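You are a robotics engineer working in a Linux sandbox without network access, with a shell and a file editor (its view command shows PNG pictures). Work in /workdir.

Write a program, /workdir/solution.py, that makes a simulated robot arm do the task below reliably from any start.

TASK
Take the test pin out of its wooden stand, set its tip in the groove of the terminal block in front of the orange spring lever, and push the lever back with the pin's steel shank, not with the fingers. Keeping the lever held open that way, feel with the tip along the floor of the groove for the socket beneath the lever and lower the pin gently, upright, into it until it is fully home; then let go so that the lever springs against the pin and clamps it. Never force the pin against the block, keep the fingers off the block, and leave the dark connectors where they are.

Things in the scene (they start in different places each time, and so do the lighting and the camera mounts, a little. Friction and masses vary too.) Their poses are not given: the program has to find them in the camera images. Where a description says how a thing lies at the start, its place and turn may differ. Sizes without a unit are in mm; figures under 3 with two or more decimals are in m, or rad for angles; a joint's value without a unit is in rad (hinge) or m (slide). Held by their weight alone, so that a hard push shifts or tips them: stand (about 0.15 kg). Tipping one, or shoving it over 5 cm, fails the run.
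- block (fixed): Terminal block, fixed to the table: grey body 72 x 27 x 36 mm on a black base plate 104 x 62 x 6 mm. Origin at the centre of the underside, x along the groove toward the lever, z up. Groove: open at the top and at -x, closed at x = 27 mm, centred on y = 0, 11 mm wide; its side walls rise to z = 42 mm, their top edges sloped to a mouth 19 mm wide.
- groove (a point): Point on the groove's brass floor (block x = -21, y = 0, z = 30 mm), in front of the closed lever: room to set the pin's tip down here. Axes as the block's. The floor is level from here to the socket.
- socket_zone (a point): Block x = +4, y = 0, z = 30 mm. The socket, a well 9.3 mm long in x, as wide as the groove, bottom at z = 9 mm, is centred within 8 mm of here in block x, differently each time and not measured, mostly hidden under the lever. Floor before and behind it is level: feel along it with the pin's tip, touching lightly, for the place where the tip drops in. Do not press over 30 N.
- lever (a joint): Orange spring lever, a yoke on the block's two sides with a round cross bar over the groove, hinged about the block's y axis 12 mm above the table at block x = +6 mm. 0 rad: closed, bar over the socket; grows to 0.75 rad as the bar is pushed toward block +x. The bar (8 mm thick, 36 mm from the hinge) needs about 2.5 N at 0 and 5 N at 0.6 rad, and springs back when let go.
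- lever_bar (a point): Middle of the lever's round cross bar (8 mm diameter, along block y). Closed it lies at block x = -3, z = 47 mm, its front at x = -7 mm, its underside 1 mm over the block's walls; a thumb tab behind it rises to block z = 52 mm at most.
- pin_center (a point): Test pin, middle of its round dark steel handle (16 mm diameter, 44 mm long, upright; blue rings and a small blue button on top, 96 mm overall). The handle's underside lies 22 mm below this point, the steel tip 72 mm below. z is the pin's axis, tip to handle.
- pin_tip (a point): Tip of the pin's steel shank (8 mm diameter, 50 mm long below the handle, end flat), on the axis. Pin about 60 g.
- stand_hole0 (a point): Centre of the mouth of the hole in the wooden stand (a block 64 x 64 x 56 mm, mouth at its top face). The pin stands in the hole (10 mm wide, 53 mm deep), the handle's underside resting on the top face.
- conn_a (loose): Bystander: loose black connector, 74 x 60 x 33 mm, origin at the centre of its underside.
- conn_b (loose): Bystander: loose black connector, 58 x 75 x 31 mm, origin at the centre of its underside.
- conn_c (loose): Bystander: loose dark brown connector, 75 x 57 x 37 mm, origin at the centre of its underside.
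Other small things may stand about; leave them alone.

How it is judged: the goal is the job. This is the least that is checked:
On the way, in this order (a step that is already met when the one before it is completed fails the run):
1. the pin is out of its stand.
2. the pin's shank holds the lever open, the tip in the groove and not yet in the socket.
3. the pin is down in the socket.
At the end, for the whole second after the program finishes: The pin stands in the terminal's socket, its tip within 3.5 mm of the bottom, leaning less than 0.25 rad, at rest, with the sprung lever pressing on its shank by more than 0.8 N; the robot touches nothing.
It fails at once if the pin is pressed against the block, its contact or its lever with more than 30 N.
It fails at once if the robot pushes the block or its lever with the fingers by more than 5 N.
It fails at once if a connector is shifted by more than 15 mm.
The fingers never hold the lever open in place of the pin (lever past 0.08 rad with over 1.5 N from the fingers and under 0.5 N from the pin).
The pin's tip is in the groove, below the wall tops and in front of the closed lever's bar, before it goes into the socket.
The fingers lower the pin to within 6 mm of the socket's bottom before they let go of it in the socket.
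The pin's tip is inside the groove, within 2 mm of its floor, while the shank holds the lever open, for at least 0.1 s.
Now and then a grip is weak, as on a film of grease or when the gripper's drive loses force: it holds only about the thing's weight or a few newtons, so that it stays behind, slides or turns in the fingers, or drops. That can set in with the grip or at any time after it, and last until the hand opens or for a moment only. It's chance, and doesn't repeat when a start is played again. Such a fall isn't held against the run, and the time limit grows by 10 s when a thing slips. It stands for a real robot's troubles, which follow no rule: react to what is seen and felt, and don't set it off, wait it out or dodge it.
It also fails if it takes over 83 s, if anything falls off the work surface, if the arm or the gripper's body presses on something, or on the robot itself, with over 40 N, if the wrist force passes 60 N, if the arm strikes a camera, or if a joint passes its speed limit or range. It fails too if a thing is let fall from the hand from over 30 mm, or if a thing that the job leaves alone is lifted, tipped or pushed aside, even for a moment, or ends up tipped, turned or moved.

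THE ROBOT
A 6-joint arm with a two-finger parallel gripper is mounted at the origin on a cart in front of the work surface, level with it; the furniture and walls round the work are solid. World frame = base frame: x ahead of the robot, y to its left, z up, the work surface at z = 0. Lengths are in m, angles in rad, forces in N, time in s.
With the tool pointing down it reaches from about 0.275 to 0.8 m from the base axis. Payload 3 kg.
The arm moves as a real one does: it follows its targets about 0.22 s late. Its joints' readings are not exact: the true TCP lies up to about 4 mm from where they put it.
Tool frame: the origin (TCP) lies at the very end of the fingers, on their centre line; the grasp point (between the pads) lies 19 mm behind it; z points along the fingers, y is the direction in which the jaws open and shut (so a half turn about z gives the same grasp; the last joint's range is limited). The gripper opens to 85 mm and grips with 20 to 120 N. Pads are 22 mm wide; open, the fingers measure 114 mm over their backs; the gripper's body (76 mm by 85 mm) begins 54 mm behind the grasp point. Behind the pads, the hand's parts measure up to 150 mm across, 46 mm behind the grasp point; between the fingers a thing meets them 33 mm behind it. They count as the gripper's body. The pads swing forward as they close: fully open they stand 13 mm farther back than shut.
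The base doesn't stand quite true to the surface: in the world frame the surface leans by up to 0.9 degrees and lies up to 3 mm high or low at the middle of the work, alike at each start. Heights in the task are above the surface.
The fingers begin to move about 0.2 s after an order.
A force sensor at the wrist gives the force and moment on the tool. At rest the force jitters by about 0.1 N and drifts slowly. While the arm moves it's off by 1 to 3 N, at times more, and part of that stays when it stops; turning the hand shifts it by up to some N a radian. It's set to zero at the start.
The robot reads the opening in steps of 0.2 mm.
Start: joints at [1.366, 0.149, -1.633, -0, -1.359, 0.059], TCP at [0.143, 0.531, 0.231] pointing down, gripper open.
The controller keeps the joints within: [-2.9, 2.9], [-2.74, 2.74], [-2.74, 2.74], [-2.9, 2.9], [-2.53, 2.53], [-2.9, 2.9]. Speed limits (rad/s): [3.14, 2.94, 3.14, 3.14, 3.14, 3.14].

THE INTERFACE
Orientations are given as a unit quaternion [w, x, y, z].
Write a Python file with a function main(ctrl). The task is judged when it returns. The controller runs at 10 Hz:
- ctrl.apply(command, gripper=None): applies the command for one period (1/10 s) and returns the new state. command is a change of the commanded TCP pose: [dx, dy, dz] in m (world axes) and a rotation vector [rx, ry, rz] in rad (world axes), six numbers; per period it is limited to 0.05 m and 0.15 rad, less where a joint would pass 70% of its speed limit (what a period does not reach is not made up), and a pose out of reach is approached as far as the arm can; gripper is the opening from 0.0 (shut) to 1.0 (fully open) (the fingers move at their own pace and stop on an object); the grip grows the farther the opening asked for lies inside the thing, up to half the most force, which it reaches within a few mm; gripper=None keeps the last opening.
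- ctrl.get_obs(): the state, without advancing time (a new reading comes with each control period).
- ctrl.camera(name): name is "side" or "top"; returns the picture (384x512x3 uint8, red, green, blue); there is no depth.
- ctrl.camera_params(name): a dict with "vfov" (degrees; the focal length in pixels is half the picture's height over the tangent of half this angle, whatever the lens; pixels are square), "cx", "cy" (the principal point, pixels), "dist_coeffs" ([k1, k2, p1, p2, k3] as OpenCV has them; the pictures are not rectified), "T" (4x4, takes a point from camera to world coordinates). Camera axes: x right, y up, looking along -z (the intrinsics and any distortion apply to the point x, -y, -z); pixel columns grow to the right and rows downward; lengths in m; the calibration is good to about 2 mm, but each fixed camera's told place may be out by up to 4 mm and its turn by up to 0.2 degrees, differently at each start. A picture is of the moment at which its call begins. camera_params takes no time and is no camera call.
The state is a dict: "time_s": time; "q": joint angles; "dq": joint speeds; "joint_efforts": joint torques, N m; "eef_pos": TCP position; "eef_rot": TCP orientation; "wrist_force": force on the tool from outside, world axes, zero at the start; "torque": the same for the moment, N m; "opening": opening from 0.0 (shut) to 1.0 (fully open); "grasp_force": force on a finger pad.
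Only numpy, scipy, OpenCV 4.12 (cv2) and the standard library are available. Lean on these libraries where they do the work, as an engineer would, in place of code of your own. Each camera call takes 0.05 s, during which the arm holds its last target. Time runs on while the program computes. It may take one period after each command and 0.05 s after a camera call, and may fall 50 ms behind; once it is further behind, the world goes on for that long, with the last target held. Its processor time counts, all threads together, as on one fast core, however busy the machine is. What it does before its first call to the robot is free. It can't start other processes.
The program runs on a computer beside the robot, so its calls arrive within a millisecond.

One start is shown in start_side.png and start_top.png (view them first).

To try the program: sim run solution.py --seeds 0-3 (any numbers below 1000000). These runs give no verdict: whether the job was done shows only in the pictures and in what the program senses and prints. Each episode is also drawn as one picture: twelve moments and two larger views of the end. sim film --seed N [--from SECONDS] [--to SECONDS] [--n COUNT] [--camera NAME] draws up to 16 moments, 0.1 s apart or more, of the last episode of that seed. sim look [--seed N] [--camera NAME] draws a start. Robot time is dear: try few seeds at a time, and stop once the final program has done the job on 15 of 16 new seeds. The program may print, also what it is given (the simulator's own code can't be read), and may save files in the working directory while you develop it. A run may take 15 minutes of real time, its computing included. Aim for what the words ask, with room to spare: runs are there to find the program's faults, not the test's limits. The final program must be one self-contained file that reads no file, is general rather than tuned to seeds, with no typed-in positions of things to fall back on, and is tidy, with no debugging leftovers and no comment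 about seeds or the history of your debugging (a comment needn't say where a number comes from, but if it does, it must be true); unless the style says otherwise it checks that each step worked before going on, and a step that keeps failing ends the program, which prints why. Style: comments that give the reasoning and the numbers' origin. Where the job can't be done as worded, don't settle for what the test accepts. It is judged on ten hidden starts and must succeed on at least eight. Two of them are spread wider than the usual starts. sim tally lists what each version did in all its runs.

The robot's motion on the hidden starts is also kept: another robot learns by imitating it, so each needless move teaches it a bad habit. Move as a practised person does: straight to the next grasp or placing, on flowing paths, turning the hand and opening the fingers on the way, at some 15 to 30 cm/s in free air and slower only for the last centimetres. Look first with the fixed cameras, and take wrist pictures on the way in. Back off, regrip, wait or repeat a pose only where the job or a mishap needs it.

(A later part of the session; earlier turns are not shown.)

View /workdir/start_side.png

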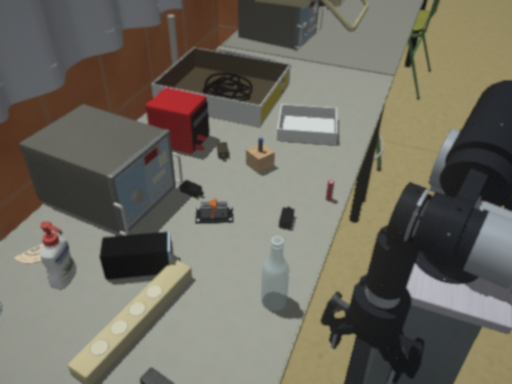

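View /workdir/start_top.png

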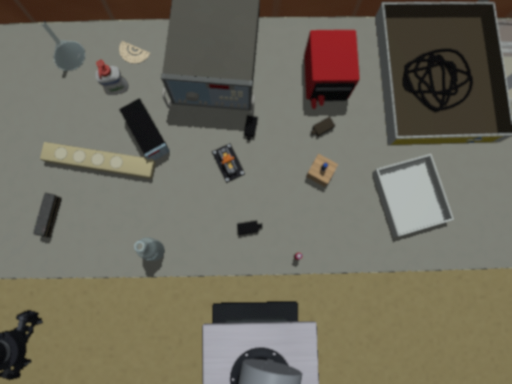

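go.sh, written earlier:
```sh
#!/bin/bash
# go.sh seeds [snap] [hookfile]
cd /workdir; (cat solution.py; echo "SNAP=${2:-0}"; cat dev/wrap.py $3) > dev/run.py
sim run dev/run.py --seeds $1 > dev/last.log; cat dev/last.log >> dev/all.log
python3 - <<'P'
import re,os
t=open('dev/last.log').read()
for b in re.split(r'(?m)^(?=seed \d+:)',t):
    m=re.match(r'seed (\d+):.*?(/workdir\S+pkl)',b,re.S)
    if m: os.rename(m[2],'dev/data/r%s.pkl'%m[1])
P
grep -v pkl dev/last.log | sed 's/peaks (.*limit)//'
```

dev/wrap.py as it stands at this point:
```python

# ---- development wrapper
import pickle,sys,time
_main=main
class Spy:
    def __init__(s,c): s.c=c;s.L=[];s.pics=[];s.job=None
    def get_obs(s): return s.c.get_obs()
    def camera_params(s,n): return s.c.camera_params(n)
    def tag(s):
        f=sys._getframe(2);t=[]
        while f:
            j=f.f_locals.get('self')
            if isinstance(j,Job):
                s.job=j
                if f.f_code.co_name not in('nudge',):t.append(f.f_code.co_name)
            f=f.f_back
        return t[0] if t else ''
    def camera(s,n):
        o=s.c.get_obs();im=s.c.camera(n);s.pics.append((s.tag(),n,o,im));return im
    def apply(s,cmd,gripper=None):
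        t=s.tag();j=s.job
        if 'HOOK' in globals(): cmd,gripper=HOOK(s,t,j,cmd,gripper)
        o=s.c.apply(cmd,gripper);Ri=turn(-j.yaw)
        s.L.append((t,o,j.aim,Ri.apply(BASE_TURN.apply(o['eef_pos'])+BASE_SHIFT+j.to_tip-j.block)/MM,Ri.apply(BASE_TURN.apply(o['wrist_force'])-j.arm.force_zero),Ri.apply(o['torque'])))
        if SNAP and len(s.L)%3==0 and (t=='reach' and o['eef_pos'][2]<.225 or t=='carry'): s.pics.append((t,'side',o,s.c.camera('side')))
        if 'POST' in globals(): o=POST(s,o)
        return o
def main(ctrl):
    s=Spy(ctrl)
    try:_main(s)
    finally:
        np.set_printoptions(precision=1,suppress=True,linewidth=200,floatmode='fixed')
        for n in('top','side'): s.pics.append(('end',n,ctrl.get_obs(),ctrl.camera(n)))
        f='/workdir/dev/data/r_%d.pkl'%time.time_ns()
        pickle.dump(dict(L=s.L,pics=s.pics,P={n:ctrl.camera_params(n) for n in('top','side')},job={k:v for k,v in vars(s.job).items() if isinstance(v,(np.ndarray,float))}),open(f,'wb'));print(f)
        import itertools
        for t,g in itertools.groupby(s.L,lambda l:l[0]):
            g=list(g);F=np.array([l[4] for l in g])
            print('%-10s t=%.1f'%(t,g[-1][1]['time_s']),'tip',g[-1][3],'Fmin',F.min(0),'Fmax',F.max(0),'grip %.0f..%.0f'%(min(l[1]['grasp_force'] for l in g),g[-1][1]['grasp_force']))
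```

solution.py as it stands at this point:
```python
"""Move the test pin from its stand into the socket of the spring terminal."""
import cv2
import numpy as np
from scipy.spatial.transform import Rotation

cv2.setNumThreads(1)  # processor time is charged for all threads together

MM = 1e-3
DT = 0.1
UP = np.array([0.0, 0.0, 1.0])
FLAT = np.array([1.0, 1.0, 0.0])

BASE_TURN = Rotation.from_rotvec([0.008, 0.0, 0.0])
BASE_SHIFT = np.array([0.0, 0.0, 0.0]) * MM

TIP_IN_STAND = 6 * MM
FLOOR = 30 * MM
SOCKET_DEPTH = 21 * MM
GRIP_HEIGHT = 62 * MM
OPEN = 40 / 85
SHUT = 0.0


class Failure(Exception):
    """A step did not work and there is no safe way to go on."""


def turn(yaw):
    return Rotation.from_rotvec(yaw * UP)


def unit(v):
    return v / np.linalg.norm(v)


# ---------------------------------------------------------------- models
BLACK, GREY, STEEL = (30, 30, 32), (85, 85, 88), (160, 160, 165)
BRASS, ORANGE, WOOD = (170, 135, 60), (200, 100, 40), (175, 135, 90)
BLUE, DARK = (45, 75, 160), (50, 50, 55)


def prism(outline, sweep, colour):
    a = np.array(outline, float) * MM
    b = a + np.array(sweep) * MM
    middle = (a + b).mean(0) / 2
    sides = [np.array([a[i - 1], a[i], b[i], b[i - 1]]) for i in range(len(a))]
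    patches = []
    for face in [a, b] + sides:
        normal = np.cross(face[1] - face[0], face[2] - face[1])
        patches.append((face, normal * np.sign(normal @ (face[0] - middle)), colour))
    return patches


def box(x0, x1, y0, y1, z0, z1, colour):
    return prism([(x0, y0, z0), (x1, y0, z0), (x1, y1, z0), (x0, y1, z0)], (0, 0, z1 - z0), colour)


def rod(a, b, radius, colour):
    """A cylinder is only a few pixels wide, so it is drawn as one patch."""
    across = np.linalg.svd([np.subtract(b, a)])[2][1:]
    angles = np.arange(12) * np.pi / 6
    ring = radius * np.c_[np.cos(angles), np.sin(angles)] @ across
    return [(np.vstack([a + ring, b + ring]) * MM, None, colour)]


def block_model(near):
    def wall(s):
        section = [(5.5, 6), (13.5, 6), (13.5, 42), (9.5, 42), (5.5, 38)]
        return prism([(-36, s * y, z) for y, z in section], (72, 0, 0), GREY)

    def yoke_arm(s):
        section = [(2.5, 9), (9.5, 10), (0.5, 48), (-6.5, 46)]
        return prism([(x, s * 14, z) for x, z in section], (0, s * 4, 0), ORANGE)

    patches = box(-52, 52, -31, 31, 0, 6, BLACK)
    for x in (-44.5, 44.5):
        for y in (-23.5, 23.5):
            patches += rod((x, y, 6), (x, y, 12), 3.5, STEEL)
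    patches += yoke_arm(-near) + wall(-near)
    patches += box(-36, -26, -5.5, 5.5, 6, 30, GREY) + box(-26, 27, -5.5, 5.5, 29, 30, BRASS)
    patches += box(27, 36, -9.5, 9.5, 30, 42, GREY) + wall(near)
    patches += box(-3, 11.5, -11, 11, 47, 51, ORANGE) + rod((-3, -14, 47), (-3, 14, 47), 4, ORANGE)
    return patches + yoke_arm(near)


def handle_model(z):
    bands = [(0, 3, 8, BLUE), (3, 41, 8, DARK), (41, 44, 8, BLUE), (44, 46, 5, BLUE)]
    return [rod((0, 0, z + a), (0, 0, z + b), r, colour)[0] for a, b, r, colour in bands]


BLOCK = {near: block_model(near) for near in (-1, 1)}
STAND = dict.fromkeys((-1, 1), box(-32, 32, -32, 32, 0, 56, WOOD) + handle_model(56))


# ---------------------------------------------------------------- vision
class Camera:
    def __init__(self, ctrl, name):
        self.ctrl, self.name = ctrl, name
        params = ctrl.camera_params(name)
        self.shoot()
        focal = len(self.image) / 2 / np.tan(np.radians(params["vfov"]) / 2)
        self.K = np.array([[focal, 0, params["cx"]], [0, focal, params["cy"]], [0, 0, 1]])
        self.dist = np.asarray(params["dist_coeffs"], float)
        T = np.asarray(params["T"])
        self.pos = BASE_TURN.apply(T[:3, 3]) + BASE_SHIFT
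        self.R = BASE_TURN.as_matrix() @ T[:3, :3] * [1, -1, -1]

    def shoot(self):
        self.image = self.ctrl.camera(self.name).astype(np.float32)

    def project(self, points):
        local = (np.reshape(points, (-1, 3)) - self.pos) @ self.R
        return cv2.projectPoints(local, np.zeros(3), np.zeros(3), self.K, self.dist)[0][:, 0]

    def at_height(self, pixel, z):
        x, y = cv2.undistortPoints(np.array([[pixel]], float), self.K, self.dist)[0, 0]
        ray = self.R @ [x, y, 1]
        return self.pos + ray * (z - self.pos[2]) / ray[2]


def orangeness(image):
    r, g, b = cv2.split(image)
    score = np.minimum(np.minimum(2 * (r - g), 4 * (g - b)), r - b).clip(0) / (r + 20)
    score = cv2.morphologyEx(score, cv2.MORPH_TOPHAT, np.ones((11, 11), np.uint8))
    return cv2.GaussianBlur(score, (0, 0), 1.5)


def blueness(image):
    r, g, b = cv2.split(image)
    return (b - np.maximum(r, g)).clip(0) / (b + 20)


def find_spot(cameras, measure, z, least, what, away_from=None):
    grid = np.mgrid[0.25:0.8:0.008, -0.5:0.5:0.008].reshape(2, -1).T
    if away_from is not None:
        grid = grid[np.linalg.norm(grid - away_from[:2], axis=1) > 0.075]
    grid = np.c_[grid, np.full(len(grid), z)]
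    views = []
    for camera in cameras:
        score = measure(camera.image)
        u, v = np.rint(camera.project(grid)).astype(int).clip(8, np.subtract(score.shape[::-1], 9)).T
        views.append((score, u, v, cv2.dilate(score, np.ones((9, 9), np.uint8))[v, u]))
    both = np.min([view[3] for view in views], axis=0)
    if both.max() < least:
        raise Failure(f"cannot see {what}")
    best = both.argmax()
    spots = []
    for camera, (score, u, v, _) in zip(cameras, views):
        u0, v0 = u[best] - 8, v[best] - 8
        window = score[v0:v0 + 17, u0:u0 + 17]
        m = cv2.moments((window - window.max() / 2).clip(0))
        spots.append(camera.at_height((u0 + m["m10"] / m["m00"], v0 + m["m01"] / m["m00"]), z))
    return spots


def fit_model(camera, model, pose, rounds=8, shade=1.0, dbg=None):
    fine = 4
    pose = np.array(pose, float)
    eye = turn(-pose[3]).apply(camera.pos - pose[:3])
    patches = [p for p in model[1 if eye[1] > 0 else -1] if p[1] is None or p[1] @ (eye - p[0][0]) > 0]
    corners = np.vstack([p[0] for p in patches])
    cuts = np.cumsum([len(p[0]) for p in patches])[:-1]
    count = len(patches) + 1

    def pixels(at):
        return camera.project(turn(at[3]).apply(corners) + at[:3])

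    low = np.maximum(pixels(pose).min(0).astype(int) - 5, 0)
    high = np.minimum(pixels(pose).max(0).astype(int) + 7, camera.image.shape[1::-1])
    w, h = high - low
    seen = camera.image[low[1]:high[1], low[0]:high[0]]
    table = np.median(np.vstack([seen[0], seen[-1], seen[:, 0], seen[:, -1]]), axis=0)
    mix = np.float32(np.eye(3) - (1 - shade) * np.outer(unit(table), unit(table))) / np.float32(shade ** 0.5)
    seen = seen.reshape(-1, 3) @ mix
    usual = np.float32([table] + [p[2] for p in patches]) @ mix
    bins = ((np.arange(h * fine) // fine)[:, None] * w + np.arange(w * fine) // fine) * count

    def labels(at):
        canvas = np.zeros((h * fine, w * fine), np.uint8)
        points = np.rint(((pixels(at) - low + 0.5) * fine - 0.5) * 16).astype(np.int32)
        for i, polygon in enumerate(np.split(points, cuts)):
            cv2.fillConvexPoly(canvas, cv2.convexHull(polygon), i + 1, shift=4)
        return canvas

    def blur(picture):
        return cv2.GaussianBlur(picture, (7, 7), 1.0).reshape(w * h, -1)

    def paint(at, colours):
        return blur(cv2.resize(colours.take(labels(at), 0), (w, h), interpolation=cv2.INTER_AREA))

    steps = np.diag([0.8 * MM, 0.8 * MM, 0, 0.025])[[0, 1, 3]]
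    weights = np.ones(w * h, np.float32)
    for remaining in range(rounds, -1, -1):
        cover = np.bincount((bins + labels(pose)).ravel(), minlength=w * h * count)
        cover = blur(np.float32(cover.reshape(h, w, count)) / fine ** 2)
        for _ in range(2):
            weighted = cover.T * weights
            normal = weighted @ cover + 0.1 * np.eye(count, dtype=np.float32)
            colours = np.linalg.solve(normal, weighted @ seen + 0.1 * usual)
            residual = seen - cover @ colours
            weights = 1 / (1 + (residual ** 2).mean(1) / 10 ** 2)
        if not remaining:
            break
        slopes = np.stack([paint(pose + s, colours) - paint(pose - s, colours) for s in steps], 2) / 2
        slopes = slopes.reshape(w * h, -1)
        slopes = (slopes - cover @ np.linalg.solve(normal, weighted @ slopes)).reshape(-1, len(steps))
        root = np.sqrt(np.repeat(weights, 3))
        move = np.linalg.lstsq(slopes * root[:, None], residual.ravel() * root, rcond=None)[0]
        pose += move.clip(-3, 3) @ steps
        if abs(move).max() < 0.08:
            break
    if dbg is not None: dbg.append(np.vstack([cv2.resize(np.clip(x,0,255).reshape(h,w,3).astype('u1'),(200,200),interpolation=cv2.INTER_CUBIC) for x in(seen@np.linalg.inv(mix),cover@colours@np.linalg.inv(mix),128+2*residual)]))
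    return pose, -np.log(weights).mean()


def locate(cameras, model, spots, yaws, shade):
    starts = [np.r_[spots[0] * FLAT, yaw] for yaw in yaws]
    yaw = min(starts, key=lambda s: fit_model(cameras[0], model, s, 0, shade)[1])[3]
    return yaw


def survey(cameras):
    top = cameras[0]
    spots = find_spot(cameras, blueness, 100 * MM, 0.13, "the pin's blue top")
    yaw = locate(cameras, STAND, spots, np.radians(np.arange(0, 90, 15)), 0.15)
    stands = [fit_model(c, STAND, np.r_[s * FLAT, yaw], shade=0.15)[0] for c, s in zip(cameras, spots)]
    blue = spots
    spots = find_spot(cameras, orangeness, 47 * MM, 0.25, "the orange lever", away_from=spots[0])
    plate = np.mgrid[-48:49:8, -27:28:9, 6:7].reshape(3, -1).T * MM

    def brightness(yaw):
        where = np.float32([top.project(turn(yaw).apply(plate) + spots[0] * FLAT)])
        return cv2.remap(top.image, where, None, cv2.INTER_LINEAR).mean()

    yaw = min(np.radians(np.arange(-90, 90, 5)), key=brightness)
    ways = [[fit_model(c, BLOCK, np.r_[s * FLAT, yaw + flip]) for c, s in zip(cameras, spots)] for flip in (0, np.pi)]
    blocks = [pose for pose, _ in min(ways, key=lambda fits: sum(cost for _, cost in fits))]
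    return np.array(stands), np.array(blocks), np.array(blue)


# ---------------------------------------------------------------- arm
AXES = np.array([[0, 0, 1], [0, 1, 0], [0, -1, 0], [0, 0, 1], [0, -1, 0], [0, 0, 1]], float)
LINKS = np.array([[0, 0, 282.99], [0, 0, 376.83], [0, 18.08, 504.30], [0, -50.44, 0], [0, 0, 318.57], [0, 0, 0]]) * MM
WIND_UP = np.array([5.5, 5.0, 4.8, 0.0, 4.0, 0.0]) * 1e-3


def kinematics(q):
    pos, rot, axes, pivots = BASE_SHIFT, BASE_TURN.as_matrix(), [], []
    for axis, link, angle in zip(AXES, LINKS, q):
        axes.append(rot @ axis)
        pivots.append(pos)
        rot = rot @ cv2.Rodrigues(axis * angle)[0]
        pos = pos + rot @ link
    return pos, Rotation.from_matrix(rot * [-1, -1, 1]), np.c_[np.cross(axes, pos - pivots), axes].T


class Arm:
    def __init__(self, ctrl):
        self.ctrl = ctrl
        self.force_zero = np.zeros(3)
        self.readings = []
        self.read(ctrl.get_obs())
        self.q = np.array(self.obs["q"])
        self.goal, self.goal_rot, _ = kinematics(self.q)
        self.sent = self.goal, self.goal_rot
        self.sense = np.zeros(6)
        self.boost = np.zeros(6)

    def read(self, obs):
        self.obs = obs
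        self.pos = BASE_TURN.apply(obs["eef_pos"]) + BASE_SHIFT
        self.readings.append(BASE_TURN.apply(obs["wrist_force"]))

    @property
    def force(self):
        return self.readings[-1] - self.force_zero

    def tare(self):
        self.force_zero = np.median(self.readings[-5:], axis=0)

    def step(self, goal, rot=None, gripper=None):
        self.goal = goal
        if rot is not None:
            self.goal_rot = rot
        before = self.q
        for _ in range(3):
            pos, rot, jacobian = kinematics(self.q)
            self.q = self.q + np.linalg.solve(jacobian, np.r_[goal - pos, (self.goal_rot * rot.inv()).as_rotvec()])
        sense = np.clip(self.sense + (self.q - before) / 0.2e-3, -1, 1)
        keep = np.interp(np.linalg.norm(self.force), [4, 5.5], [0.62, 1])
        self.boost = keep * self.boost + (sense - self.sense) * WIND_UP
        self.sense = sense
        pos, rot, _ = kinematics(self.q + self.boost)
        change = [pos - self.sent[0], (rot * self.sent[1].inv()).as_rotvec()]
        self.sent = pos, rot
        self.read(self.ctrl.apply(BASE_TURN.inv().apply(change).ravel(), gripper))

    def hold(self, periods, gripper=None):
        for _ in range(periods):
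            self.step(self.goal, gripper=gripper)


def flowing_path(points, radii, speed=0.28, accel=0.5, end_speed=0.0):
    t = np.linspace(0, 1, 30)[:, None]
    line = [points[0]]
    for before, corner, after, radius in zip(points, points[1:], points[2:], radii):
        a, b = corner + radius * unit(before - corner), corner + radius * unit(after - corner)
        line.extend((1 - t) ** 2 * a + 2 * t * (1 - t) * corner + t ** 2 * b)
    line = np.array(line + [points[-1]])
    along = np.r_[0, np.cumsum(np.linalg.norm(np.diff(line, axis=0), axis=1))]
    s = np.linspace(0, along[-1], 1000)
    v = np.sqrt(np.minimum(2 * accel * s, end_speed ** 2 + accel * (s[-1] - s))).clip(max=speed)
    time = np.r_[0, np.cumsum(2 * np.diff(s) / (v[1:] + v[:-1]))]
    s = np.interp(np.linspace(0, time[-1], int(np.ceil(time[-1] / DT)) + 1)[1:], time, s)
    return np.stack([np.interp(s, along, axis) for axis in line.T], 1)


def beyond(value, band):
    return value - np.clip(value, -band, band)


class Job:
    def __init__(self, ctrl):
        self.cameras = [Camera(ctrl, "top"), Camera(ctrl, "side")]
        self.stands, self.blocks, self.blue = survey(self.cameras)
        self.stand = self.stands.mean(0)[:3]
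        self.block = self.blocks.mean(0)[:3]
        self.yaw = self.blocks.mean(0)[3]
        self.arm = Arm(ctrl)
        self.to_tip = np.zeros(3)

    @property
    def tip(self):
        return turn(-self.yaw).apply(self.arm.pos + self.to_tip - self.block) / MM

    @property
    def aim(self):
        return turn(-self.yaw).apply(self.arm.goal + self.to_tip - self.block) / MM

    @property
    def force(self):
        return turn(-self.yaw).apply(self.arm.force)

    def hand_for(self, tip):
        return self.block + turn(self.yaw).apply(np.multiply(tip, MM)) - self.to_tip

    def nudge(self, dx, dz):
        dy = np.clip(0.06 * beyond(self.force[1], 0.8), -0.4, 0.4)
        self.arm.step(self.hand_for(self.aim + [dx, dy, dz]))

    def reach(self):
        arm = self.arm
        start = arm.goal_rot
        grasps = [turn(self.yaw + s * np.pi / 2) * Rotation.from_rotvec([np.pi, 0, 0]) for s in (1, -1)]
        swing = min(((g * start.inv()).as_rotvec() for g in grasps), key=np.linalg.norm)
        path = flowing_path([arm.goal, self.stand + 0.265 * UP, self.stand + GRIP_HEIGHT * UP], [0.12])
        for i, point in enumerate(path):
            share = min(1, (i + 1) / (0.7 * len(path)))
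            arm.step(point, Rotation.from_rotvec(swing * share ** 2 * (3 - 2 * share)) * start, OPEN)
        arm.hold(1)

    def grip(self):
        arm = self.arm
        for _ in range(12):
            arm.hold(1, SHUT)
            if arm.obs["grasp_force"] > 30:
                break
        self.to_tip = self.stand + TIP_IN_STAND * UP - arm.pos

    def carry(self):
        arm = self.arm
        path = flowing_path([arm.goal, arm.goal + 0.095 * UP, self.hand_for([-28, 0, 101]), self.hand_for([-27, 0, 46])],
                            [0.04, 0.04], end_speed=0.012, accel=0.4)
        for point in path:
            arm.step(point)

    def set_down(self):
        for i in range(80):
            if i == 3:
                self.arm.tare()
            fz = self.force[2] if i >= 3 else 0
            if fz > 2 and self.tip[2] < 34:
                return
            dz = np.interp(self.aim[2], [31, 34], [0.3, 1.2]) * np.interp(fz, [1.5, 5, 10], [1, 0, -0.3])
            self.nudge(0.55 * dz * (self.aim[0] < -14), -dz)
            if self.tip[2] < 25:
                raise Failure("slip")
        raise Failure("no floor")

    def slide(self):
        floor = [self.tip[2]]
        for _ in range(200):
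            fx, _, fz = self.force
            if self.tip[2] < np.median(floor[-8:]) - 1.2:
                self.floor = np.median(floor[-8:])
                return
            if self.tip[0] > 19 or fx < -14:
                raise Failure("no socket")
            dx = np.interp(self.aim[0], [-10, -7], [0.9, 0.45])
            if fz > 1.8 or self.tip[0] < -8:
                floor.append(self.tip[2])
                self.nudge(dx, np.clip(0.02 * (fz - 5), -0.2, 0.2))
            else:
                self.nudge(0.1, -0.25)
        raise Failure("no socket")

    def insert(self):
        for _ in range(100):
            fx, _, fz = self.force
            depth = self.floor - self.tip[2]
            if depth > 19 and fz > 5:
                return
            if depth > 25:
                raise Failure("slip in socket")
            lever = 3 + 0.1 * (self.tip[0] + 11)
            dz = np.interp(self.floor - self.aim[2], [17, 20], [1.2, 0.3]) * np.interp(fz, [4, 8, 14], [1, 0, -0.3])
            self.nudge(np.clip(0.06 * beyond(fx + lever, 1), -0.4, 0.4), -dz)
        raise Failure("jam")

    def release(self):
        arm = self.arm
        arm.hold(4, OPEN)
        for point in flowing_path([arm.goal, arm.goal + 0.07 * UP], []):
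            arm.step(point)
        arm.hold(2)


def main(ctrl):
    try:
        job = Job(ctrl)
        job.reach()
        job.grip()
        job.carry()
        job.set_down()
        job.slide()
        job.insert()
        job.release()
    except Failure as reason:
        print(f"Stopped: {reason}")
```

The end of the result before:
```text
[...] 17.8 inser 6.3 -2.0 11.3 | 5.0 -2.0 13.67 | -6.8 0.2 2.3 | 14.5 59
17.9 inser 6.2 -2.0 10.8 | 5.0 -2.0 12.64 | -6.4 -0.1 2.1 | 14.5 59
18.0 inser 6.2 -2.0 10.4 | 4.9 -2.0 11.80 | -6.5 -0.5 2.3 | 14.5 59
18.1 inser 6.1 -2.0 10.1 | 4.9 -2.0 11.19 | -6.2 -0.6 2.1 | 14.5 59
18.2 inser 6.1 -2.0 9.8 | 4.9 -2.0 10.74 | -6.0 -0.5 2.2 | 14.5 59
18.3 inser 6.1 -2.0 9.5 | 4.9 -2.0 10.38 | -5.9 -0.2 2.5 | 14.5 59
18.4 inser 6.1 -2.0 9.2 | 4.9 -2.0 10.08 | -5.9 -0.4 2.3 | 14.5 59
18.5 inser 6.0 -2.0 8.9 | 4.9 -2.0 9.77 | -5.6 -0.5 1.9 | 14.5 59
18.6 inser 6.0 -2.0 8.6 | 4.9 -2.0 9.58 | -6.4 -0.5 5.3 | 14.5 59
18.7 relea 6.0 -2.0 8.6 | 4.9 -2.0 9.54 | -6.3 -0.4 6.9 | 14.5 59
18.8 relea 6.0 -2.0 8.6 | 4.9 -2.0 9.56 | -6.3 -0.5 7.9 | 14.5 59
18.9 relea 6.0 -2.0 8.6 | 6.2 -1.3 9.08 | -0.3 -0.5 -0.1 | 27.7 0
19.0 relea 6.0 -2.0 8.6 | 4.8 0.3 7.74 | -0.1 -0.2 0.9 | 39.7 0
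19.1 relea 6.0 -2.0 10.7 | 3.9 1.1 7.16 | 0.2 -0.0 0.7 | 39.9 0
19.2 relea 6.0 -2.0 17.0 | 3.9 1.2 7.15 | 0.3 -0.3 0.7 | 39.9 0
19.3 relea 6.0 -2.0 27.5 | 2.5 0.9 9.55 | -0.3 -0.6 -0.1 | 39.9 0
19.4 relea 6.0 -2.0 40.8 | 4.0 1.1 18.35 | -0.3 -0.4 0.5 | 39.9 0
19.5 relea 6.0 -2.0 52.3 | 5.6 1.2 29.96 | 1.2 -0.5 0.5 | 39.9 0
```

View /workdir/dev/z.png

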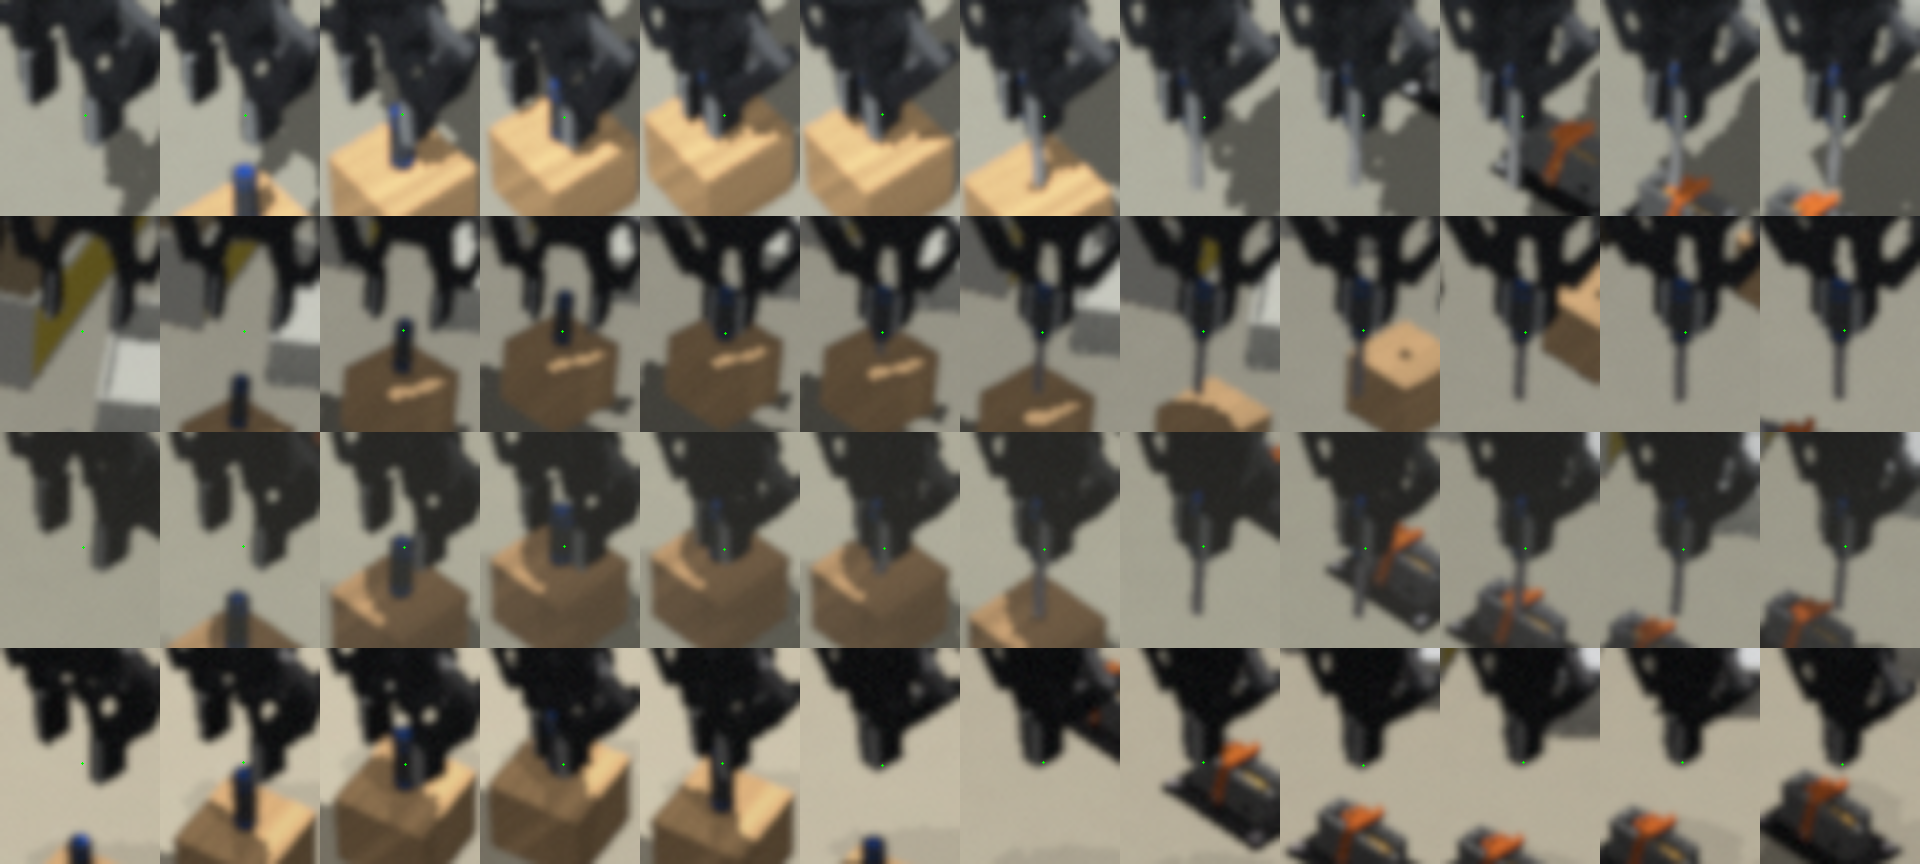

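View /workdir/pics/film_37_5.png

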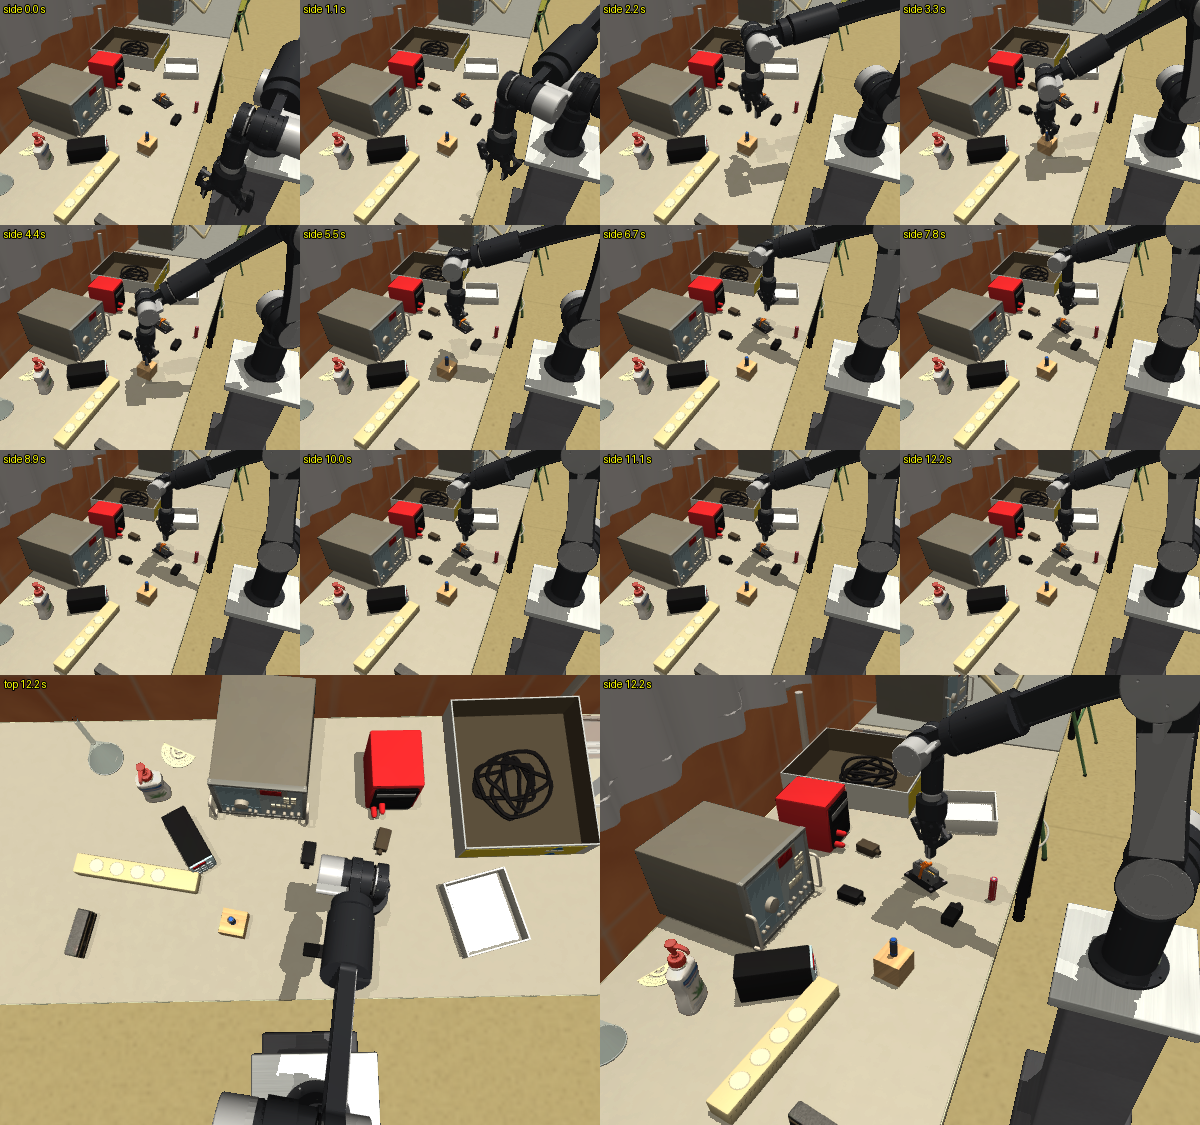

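```bash
cd /workdir; python3 - <<'E'
s=open('solution.py').read()
a=s.index('    def step(self, goal');b=s.index('def flowing_path')
s=s[:a]+'''    @property
    def empty(self):
        return self.obs["opening"] < 10 / 85

    @property
    def firm(self):
        return not self.empty and self.obs["grasp_force"] > 40

    def step(self, goal, rot=None, gripper=None, braking=False):
        self.goal = goal
        if rot is not None:
            self.goal_rot = rot
        before = self.q
        for _ in range(3):
            pos, rot, jacobian = kinematics(self.q)
            self.q = self.q + np.linalg.solve(jacobian, np.r_[goal - pos, (self.goal_rot * rot.inv()).as_rotvec()])
        load = 0 if gripper else np.linalg.norm(self.force)
        self.boost *= np.interp(load, [4, 5.5], [0.62, 1])
        if not braking:
            sense = np.clip(self.sense + (self.q - before) / 0.2e-3, -1, 1)
            self.boost += (sense - self.sense) * WIND_UP
            self.sense = sense
        pos, rot, _ = kinematics(self.q + self.boost)
        change = [pos - self.sent[0], (rot * self.sent[1].inv()).as_rotvec()]
        self.sent = pos, rot
        self.read(self.ctrl.apply(BASE_TURN.inv().apply(change).ravel(), gripper))

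    def hold(self, periods, gripper=None):
        for _ in range(periods):
            self.step(self.goal, gripper=gripper)

    def glide(self, points, radii=(), **pace):
        for point in flowing_path([self.goal, *points], radii, **pace):
            self.step(point)

    def close(self):
        for _ in range(8):
            self.hold(1, SHUT)
            if self.firm:
                return True
        return False


'''+s[b:]
a=s.index('    def nudge')
s=s[:a]+'''    def nudge(self, dx, dz):
        if self.arm.empty:
            raise Failure("the pin has dropped out of the fingers at the block")
        dy = np.clip(0.08 * beyond(self.force[1], 0.7), -0.5, 0.5)
        self.arm.step(self.hand_for(self.aim + [dx, dy, dz]))

    def brake(self):
        lead = self.tip[2] - self.aim[2]
        if lead > 1.8:
            self.arm.step(self.arm.goal + (lead - 1) * MM * UP, braking=True)

    def reach(self):
        arm = self.arm
        start = arm.goal_rot
        grasps = [turn(self.yaw + s * np.pi / 2) * Rotation.from_rotvec([np.pi, 0, 0]) for s in (1, -1)]
        swing = min(((g * start.inv()).as_rotvec() for g in grasps), key=np.linalg.norm)
        path = flowing_path([arm.goal, self.stand + 0.265 * UP, self.stand + GRIP_HEIGHT * UP], [0.12])
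        for i, point in enumerate(path):
            share = min(1, (i + 1) / (0.6 * len(path)))
            arm.step(point, Rotation.from_rotvec(swing * share ** 2 * (3 - 2 * share)) * start, OPEN)
        arm.hold(1)

    def fetch(self):
        arm = self.arm
        at_stand = arm.goal
        for _ in range(4):
            if arm.close():
                self.to_tip = self.stand + TIP_IN_STAND * UP - arm.pos
                if self.carry():
                    return
                for _ in range(60):
                    if arm.empty or arm.force[2] > 4 or arm.goal[2] < at_stand[2] + 10 * MM:
                        break
                    arm.step(arm.goal - 1.5 * MM * UP)
            print("The grip did not hold at the stand: gripping again.")
            arm.hold(3, OPEN)
            if np.linalg.norm(arm.goal - at_stand) > 0.1 * MM:
                arm.glide([at_stand])
            arm.hold(1)
        raise Failure("cannot get a firm grip on the pin in its stand")

    def carry(self):
        arm = self.arm
        start = arm.goal
        over = self.hand_for([-28, 0, 101])
        path = flowing_path([start, start + 0.095 * UP, over, self.hand_for([-27, 0, 46])],
                            [0.04, 0.04], end_speed=0.012, accel=0.4)
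        doubt = False
        for point in path:
            if doubt and np.linalg.norm(point - over) < 0.04:
                arm.glide([self.hand_for([-27, 0, 88])])
                break
            arm.step(point)
            lift = arm.pos[2] - start[2]
            if not arm.firm and lift < 35 * MM and np.linalg.norm((arm.pos - start)[:2]) < 0.01:
                arm.step(start + (lift + 3 * MM) * UP, braking=True)
                return False
            if arm.empty:
                raise Failure("the pin has dropped out of the fingers on the way")
            doubt |= not arm.firm
        return True

    def set_down(self):
        for _ in range(3):
            self.arm.step(self.hand_for(self.aim + [0.6 * (self.aim[2] < 47), 0, -1.1]))
        self.arm.tare()
        for _ in range(100):
            _, fy, fz = self.force
            if fz > 1.5 and abs(fy) < max(1.2, 0.25 * fz) and self.tip[2] < 34 or self.tip[2] < 26:
                self.brake()
                return
            if fz > 2.5:
                self.brake()
            dz = np.interp(self.aim[2], [31, 34], [0.35, 1.1]) * np.interp(fz, [1.5, 5, 12, 20], [1, 0, 0, -0.3])
            self.nudge(0.55 * max(dz, 0) * (self.aim[0] < -16 and self.aim[2] < 47), -dz)
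        raise Failure("the tip does not get down to the floor of the groove")

    def regrip(self, height):
        arm = self.arm
        print("The pin slides in the fingers: gripping again.")
        for _ in range(3):
            arm.hold(3, 26 / 85)
            rise = height - arm.goal[2]
            if abs(rise) > 3 * MM:
                arm.glide([arm.goal + rise * UP])
            arm.hold(2)
            if arm.close():
                return
        raise Failure("cannot get a firm grip on the pin in the block")

    def slide(self):
        floor = [self.tip[2]]
        for _ in range(200):
            if not self.arm.firm:
                return False
            fx, _, fz = self.force
            self.floor = np.median(floor[-8:])
            if self.tip[2] < self.floor - 1.2:
                return self.tip[0] > -10
            if self.tip[0] > 21 or fx < -14:
                raise Failure("no socket")
            dx = np.interp(self.aim[0], [-10, -7], [0.9, 0.55])
            if fz > 1.8:
                floor.append(self.tip[2])
                self.nudge(dx, np.clip(0.02 * (fz - 5), -0.2, 0.2))
            else:
                self.nudge(0.1, -0.3)
        raise Failure("no socket")

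    def find_socket(self):
        for _ in range(3):
            if self.slide():
                return
            while self.aim[0] > -16:
                self.nudge(-1.0, np.clip(0.03 * (self.force[2] - 1), -0.1, 0.2))
            self.regrip(FLOOR + GRIP_HEIGHT - TIP_IN_STAND)
            self.to_tip[2] = FLOOR - self.arm.pos[2]
        raise Failure("the pin keeps sliding in the fingers")

    def insert(self):
        for _ in range(100):
            fx, _, fz = self.force
            depth = self.floor - self.tip[2]
            if depth > 19 and fz > 5:
                return
            if depth > 25:
                raise Failure("slip in socket")
            lever = 3 + 0.1 * (self.tip[0] + 11)
            dz = np.interp(self.floor - self.aim[2], [18, 21], [1.2, 0.3]) * np.interp(fz, [4, 8, 14], [1, 0, -0.3])
            self.nudge(np.clip(0.06 * beyond(fx + lever, 1), -0.4, 0.4), -dz)
        raise Failure("jam")

    def release(self):
        arm = self.arm
        arm.hold(3, OPEN)
        arm.glide([arm.goal + 0.07 * UP])
        arm.hold(1)


def main(ctrl):
    try:
        job = Job(ctrl)
        job.reach()
        job.fetch()
        job.set_down()
        job.find_socket()
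        job.insert()
        job.release()
    except Failure as reason:
        print(f"Stopped: {reason}")
'''
open('solution.py','w').write(s)
w=open('dev/wrap.py').read()
w=w.replace("len(s.L)%3==0 and (t=='reach' and o['eef_pos'][2]<.225 or t=='carry')","len(s.L)%2==0 and (t=='reach' and o['eef_pos'][2]>.11 and np.linalg.norm((o['eef_pos']-j.stand)[:2])<.2 or t=='carry' and len(s.L)%6==0)").replace("('nudge',)","('nudge','brake')")
open('dev/wrap.py','w').write(w)
E
cat > dev/probe.py <<'E'
def probe(self):
    a=self.aim;z0=self.tip[2]
    self.arm.glide([self.hand_for([-21,a[1],z0+2])]);self.arm.hold(6);self.arm.tare();W=[]
    for s in(1,-1):
        for i in range(40):
            self.arm.step(self.hand_for(self.aim+[0,.2*s,0]))
            if i>4 and self.force[1]*s<-1:break
        W.append(self.tip[1])
    self.truth=np.array([np.mean(W),W[0]-W[1],z0]);print('centre,width,floor',self.truth)
    self.arm.glide([self.hand_for([-21,np.mean(W),z0+6])]);self.arm.hold(4)
_sd=Job.set_down
def sd(self): _sd(self);probe(self);_sd(self)
Job.set_down=sd
E
time dev/go.sh 6-17 1 dev/probe.py | grep -v -e reach -e release -e printed -e drawn
```

```text
seed 6: ran (26.08 s, 0.08 s of it while the program computed)
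  : {'wrist_N': 13.84, 'joint_speed': 0.28}
    centre,width,floor [-2.16279742  4.00516003 30.62681858]
    fetch      t=5.2 tip [  34.1 -336.2   62.9] Fmin [-1.6 -0.1 -0.1] Fmax [-0.0  0.6 10.0] grip 0..58
    carry      t=8.2 tip [-26.8  -1.5  52.9] Fmin [-1.5 -1.7 -1.7] Fmax [0.7 1.3 9.8] grip 58..58
    set_down   t=10.5 tip [-17.3  -0.8  30.6] Fmin [-1.4 -3.0 -1.1] Fmax [0.4 0.4 8.3] grip 58..59
    probe      t=15.3 tip [-20.8  -1.0  37.4] Fmin [-1.0 -3.1 -0.3] Fmax [0.8 1.2 4.3] grip 58..58
    set_down   t=16.4 tip [-17.5  -1.8  30.6] Fmin [-1.1 -0.3 -0.3] Fmax [0.3 0.7 4.2] grip 58..59
    slide      t=21.2 tip [ 8.3 -2.9 29.3] Fmin [-7.7 -0.3 -0.0] Fmax [-1.0  1.5 10.3] grip 59..59
    insert     t=23.3 tip [ 7.6 -2.3  9.6] Fmin [-10.3  -0.4   1.1] Fmax [-5.8  0.4  8.1] grip 59..59
seed 7: ran (27.03 s, 0.08 s of it while the program computed)
  : {'wrist_N': 11.79, 'joint_speed': 0.21}
    The grip did not hold at the stand: gripping again.
    centre,width,floor [-1.69017704  4.40782821 30.42603604]
    fetch      t=5.2 tip [ 112.8 -278.7   62.9] Fmin [-0.6 -0.3  0.1] Fmax [0.0 0.1 7.7] grip 0..58
    carry      t=5.5 tip [ 112.0 -279.6    9.1] Fmin [-0.8  0.1 -0.9] Fmax [0.1 1.7 7.4] grip 3..3
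    fetch      t=6.6 tip [ 111.7 -279.6    4.2] Fmin [-1.0 -0.2 -0.7] Fmax [ 0.3  0.3 11.2] grip 0..58
    carry      t=9.4 tip [-26.7  -1.1  53.3] Fmin [-1.3 -1.5 -2.2] Fmax [ 1.6  1.3 10.7] grip 58..58
    set_down   t=11.9 tip [-16.8  -0.7  30.4] Fmin [-1.5 -3.3 -0.8] Fmax [0.4 0.4 8.0] grip 58..59
    probe      t=16.8 tip [-21.6  -1.7  37.4] Fmin [-1.7 -5.9 -1.7] Fmax [1.1 4.1 9.7] grip 58..59
    set_down   t=18.0 tip [-17.3  -1.3  30.5] Fmin [-1.0 -0.3 -0.2] Fmax [0.1 0.6 4.1] grip 59..59
    slide      t=22.1 tip [ 4.3 -1.9 29.0] Fmin [-8.8 -1.3  0.5] Fmax [-1.9  2.4  8.9] grip 59..59
    insert     t=24.2 tip [ 3.4 -1.0  9.5] Fmin [-11.8  -0.7   1.6] Fmax [-5.5  0.4  6.4] grip 59..59
seed 8: ran (24.67 s, 0.07 s of it while the program computed)
  : {'wrist_N': 9.88, 'joint_speed': 0.3}
    centre,width,floor [-2.37463971  4.42951211 29.41337916]
    fetch      t=4.6 tip [125.1 223.7  63.0] Fmin [ 0.1 -0.0 -0.3] Fmax [0.5 0.1 7.6] grip 0..58
    carry      t=7.2 tip [-26.7   1.0  54.2] Fmin [-1.4 -1.5 -1.7] Fmax [1.5 1.7 8.3] grip 58..58
    set_down   t=9.9 tip [-16.4  -1.8  29.4] Fmin [-1.3 -5.2 -1.4] Fmax [ 0.8  0.6 10.5] grip 58..59
    probe      t=14.8 tip [-20.0  -2.4  37.0] Fmin [-1.8 -5.5 -0.7] Fmax [0.7 2.8 7.3] grip 58..59
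    set_down   t=16.1 tip [-17.5  -2.2  29.4] Fmin [-1.1 -0.3 -0.5] Fmax [0.4 0.3 4.2] grip 59..59
    slide      t=19.9 tip [ 3.0 -1.7 27.8] Fmin [-7.2 -1.8  1.1] Fmax [-0.8  0.8  7.7] grip 59..59
    insert     t=21.9 tip [ 2.4 -2.2  8.5] Fmin [-9.5 -0.7  1.6] Fmax [-5.5  0.5  5.1] grip 59..59
seed 9: ran (27.25 s, 0.05 s of it while the program computed)
  : {'wrist_N': 27.92, 'joint_speed': 0.32}
    centre,width,floor [ 0.99376906  3.81184375 30.54382386]
    fetch      t=5.2 tip [ -80.2 -339.7   62.9] Fmin [-0.2  0.1 -0.1] Fmax [-0.1  0.6  8.5] grip 0..58
    carry      t=8.2 tip [-27.3  -1.1  53.6] Fmin [-1.1 -1.3 -2.3] Fmax [2.4 1.9 8.6] grip 58..58
    set_down   t=10.2 tip [-18.1   0.7  30.5] Fmin [-1.6 -0.4 -1.4] Fmax [0.2 0.5 4.1] grip 58..59
    probe      t=16.2 tip [-19.4   2.0  37.1] Fmin [-1.4 -3.1 -1.0] Fmax [0.7 1.2 4.8] grip 58..58
    set_down   t=17.2 tip [-17.9   1.0  30.6] Fmin [-0.5 -0.4 -0.2] Fmax [0.2 0.1 2.9] grip 58..59
    slide      t=22.4 tip [ 5.8  1.2 29.0] Fmin [-8.8 -1.3 -1.5] Fmax [-0.4  1.0 28.2] grip 59..59
    insert     t=24.4 tip [6.3 1.2 9.6] Fmin [-6.9 -0.3  1.4] Fmax [-5.0  0.5  5.0] grip 59..59
seed 10: ran (24.97 s, 0.07 s of it while the program computed)
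  : {'wrist_N': 12.22, 'joint_speed': 0.19}
    centre,width,floor [-0.85151842  4.22913816 29.59697219]
    fetch      t=4.8 tip [-140.5  259.0   63.0] Fmin [-1.4 -0.6 -0.1] Fmax [-0.0 -0.2  6.8] grip 0..58
    carry      t=7.5 tip [-27.4   0.6  52.9] Fmin [-1.3 -1.4 -2.2] Fmax [1.0 1.9 7.6] grip 58..58
    set_down   t=9.8 tip [-17.6   0.3  29.6] Fmin [-0.7 -0.4 -0.9] Fmax [0.4 0.3 3.2] grip 58..59
    probe      t=14.5 tip [-21.0  -0.0  35.7] Fmin [-1.2 -4.9 -0.4] Fmax [0.3 1.4 4.2] grip 58..58
    set_down   t=15.8 tip [-17.4   0.1  29.6] Fmin [-0.8 -0.3 -0.3] Fmax [0.4 0.1 3.1] grip 58..59
    slide      t=20.1 tip [ 6.1 -1.1 27.9] Fmin [-11.1  -1.8   1.2] Fmax [0.2 2.4 9.1] grip 59..60
    insert     t=22.2 tip [ 4.7 -1.0  8.6] Fmin [-12.2  -0.4   2.0] Fmax [-6.3  0.3  5.5] grip 59..59
seed 11: ran (26.37 s, 0.12 s of it while the program computed)
  : {'wrist_N': 32.53, 'joint_speed': 0.2}
    centre,width,floor [ 1.09272585  3.62860222 29.37883426]
    fetch      t=4.0 tip [-146.8  299.9   63.0] Fmin [-0.3 -0.5 -0.1] Fmax [0.2 0.2 9.8] grip 0..58
    carry      t=6.9 tip [-27.7   0.4  52.1] Fmin [-1.9 -1.9 -2.1] Fmax [0.9 1.0 9.7] grip 58..58
    set_down   t=9.3 tip [-17.4   0.3  29.4] Fmin [-1.4 -0.6 -0.6] Fmax [0.6 0.3 4.9] grip 58..59
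    probe      t=15.8 tip [-19.0   2.1  36.9] Fmin [-2.3 -3.7 -0.6] Fmax [1.3 1.4 8.8] grip 58..58
    set_down   t=17.0 tip [-18.2   1.0  29.4] Fmin [-0.8 -0.3 -0.5] Fmax [0.4 0.4 4.7] grip 58..59
    slide      t=21.5 tip [ 2.6  1.2 28.1] Fmin [-8.5 -1.5 -1.5] Fmax [-1.3  1.0 32.7] grip 58..59
    insert     t=23.6 tip [3.3 1.3 8.4] Fmin [-5.0 -0.2  1.1] Fmax [-1.7  0.4  5.6] grip 59..59
seed 12: ran (25.67 s, 0.07 s of it while the program computed)
  : {'wrist_N': 12.3, 'joint_speed': 0.23}
    centre,width,floor [-0.95696234  4.57316137 30.50380964]
    fetch      t=4.8 tip [  67.8 -233.5   62.9] Fmin [-2.0  0.0 -0.2] Fmax [-0.3  0.2  9.4] grip 0..58
    carry      t=7.4 tip [-26.1  -1.6  51.9] Fmin [-1.9 -1.6 -2.2] Fmax [1.2 1.3 9.5] grip 58..58
    set_down   t=9.4 tip [-18.3   0.3  30.5] Fmin [-1.0 -0.9 -0.5] Fmax [0.5 0.5 2.8] grip 58..58
    probe      t=14.6 tip [-22.7  -0.1  36.9] Fmin [-1.4 -5.6 -0.6] Fmax [2.0 4.5 4.4] grip 58..59
    set_down   t=15.8 tip [-16.9  -0.8  30.5] Fmin [-0.8 -0.4 -0.4] Fmax [0.0 0.5 4.1] grip 59..59
    slide      t=21.0 tip [10.4 -2.3 29.0] Fmin [-6.8 -0.4 -0.1] Fmax [-1.4  1.8  8.6] grip 59..59
    insert     t=22.9 tip [ 9.8 -1.8  9.5] Fmin [-10.2  -0.5   1.9] Fmax [-5.6  0.8  6.3] grip 59..59
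seed 13: ran (22.18 s, 0.13 s of it while the program computed)
  : {'wrist_N': 20.46, 'joint_speed': 0.2}
    centre,width,floor [-1.06713549  2.51428548 30.37934343]
    Stopped: no socket
    fetch      t=5.1 tip [ 150.1 -280.2   63.0] Fmin [-0.6  0.1 -0.1] Fmax [0.1 0.2 7.4] grip 0..59
    carry      t=8.1 tip [-26.3  -1.4  51.7] Fmin [-1.0 -1.2 -1.8] Fmax [2.5 1.0 8.2] grip 58..58
    set_down   t=10.6 tip [-16.6  -0.7  30.4] Fmin [-1.3 -3.4 -0.8] Fmax [0.4 0.5 5.5] grip 58..59
    probe      t=13.5 tip [-22.1   0.2  36.9] Fmin [-1.4 -3.4 -0.5] Fmax [0.4 1.4 7.8] grip 58..58
    set_down   t=15.0 tip [-16.3  -0.4  30.5] Fmin [-1.4 -1.2 -1.1] Fmax [0.7 2.4 4.0] grip 58..59
    slide      t=20.8 tip [12.7 -0.1 29.6] Fmin [-15.2  -1.3   0.2] Fmax [-0.7  1.6 10.8] grip 59..62
seed 14: ran (23.9 s, 0.05 s of it while the program computed)
  : {'wrist_N': 9.81, 'joint_speed': 0.31}
    centre,width,floor [-0.69962754  4.3694264  30.42225952]
    fetch      t=5.7 tip [ -91.0 -302.5   63.0] Fmin [-0.6 -0.3 -0.3] Fmax [0.1 0.2 5.7] grip 0..58
    carry      t=8.4 tip [-27.5  -0.7  53.5] Fmin [-1.3 -1.2 -2.6] Fmax [1.6 0.9 7.1] grip 58..58
    set_down   t=10.6 tip [-17.7   0.3  30.4] Fmin [-1.0 -0.3 -0.9] Fmax [0.3 0.5 3.3] grip 58..59
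    probe      t=15.3 tip [-20.9   0.1  38.4] Fmin [-1.9 -4.9 -1.1] Fmax [0.8 1.5 5.9] grip 58..58
    set_down   t=16.4 tip [-17.4  -0.5  30.5] Fmin [-0.6 -0.7 -0.2] Fmax [0.6 0.6 2.0] grip 58..58
    slide      t=18.9 tip [-3.6 -0.2 28.8] Fmin [-5.6 -1.0  0.7] Fmax [-0.9  0.7  9.0] grip 59..59
    insert     t=21.1 tip [-4.0  0.0  9.4] Fmin [-7.4 -0.2  1.3] Fmax [-5.1  0.4  6.0] grip 59..59
seed 15: ran (26.16 s, 0.06 s of it while the program computed)
  : {'wrist_N': 10.56, 'joint_speed': 0.18}
    centre,width,floor [-0.75631504  3.60265728 29.57136739]
    fetch      t=4.8 tip [-118.0  214.4   63.0] Fmin [-0.2 -0.0  0.0] Fmax [-0.1  0.2  6.2] grip 0..58
    carry      t=7.2 tip [-27.6   0.2  53.7] Fmin [-1.6 -0.7 -2.3] Fmax [1.1 0.8 7.2] grip 58..58
    set_down   t=9.6 tip [-17.6   0.4  29.6] Fmin [-0.8 -0.3 -0.6] Fmax [0.7 0.2 3.0] grip 58..59
    probe      t=14.3 tip [-21.2   0.0  36.5] Fmin [-1.1 -1.4 -1.0] Fmax [0.4 2.1 3.8] grip 58..58
    set_down   t=15.6 tip [-17.4  -0.8  29.6] Fmin [-0.8 -0.7 -0.3] Fmax [0.5 0.4 3.3] grip 58..59
    slide      t=21.4 tip [13.9 -1.0 28.0] Fmin [-10.4  -0.9   0.3] Fmax [-1.2  1.6  8.3] grip 59..59
    insert     t=23.4 tip [13.0 -1.0  8.7] Fmin [-10.1  -0.3   2.0] Fmax [-7.0  0.4  5.1] grip 59..59
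seed 16: ran (25.02 s, 0.12 s of it while the program computed)
  : {'wrist_N': 10.35, 'joint_speed': 0.24}
    centre,width,floor [-1.85453686  3.43285374 30.41817273]
    fetch      t=5.7 tip [  36.4 -265.7   62.9] Fmin [-0.5 -0.2  0.0] Fmax [ 0.1 -0.0  6.3] grip 0..58
    carry      t=8.3 tip [-27.1  -1.0  53.7] Fmin [-1.6 -1.8 -1.6] Fmax [1.2 1.4 6.2] grip 58..58
    set_down   t=10.7 tip [-17.0  -0.8  30.4] Fmin [-0.9 -4.2 -1.2] Fmax [0.8 0.5 4.7] grip 58..58
    probe      t=15.2 tip [-20.7  -1.4  37.4] Fmin [-0.8 -1.0 -0.5] Fmax [0.7 1.6 3.3] grip 58..58
    set_down   t=16.4 tip [-17.2  -1.8  30.4] Fmin [-0.4 -0.1 -0.1] Fmax [0.2 0.2 3.3] grip 58..59
    slide      t=20.1 tip [ 2.2 -1.7 29.0] Fmin [-7.3 -0.6  0.7] Fmax [-1.3  1.5  9.4] grip 59..59
    insert     t=22.2 tip [ 1.3 -0.9  9.4] Fmin [-9.9 -0.7  1.3] Fmax [-5.7  0.4  5.7] grip 59..59
seed 17: ran (24.52 s, 0.12 s of it while the program computed)
  : {'wrist_N': 15.76, 'joint_speed': 0.35}
    centre,width,floor [ 1.05963239  1.61070049 29.42686312]
    fetch      t=4.6 tip [136.7 209.0  63.0] Fmin [-0.5 -0.3 -0.0] Fmax [0.2 0.1 9.9] grip 0..58
    carry      t=7.2 tip [-26.3   1.0  54.2] Fmin [-1.4 -1.5 -1.6] Fmax [ 1.9  1.5 10.3] grip 58..58
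    set_down   t=9.5 tip [-17.8   0.3  29.4] Fmin [-1.5 -0.7 -0.7] Fmax [0.4 0.4 7.1] grip 58..59
    probe      t=12.3 tip [-19.6   1.1  36.7] Fmin [-2.7 -5.3 -0.8] Fmax [0.8 3.3 9.2] grip 58..59
    set_down   t=14.0 tip [-16.2   0.3  29.5] Fmin [-0.9 -3.3 -1.2] Fmax [0.8 2.9 6.6] grip 59..59
    slide      t=20.0 tip [14.0  0.4 28.1] Fmin [-6.5 -1.7 -0.6] Fmax [ 0.1  2.2 15.3] grip 59..59
    insert     t=21.7 tip [12.1 -0.8  8.5] Fmin [-7.2 -1.9  1.3] Fmax [-1.6  1.5  8.3] grip 59..59
12 run

real	2m28.850s
user	0m0.092s
sys	0m0.011s
```

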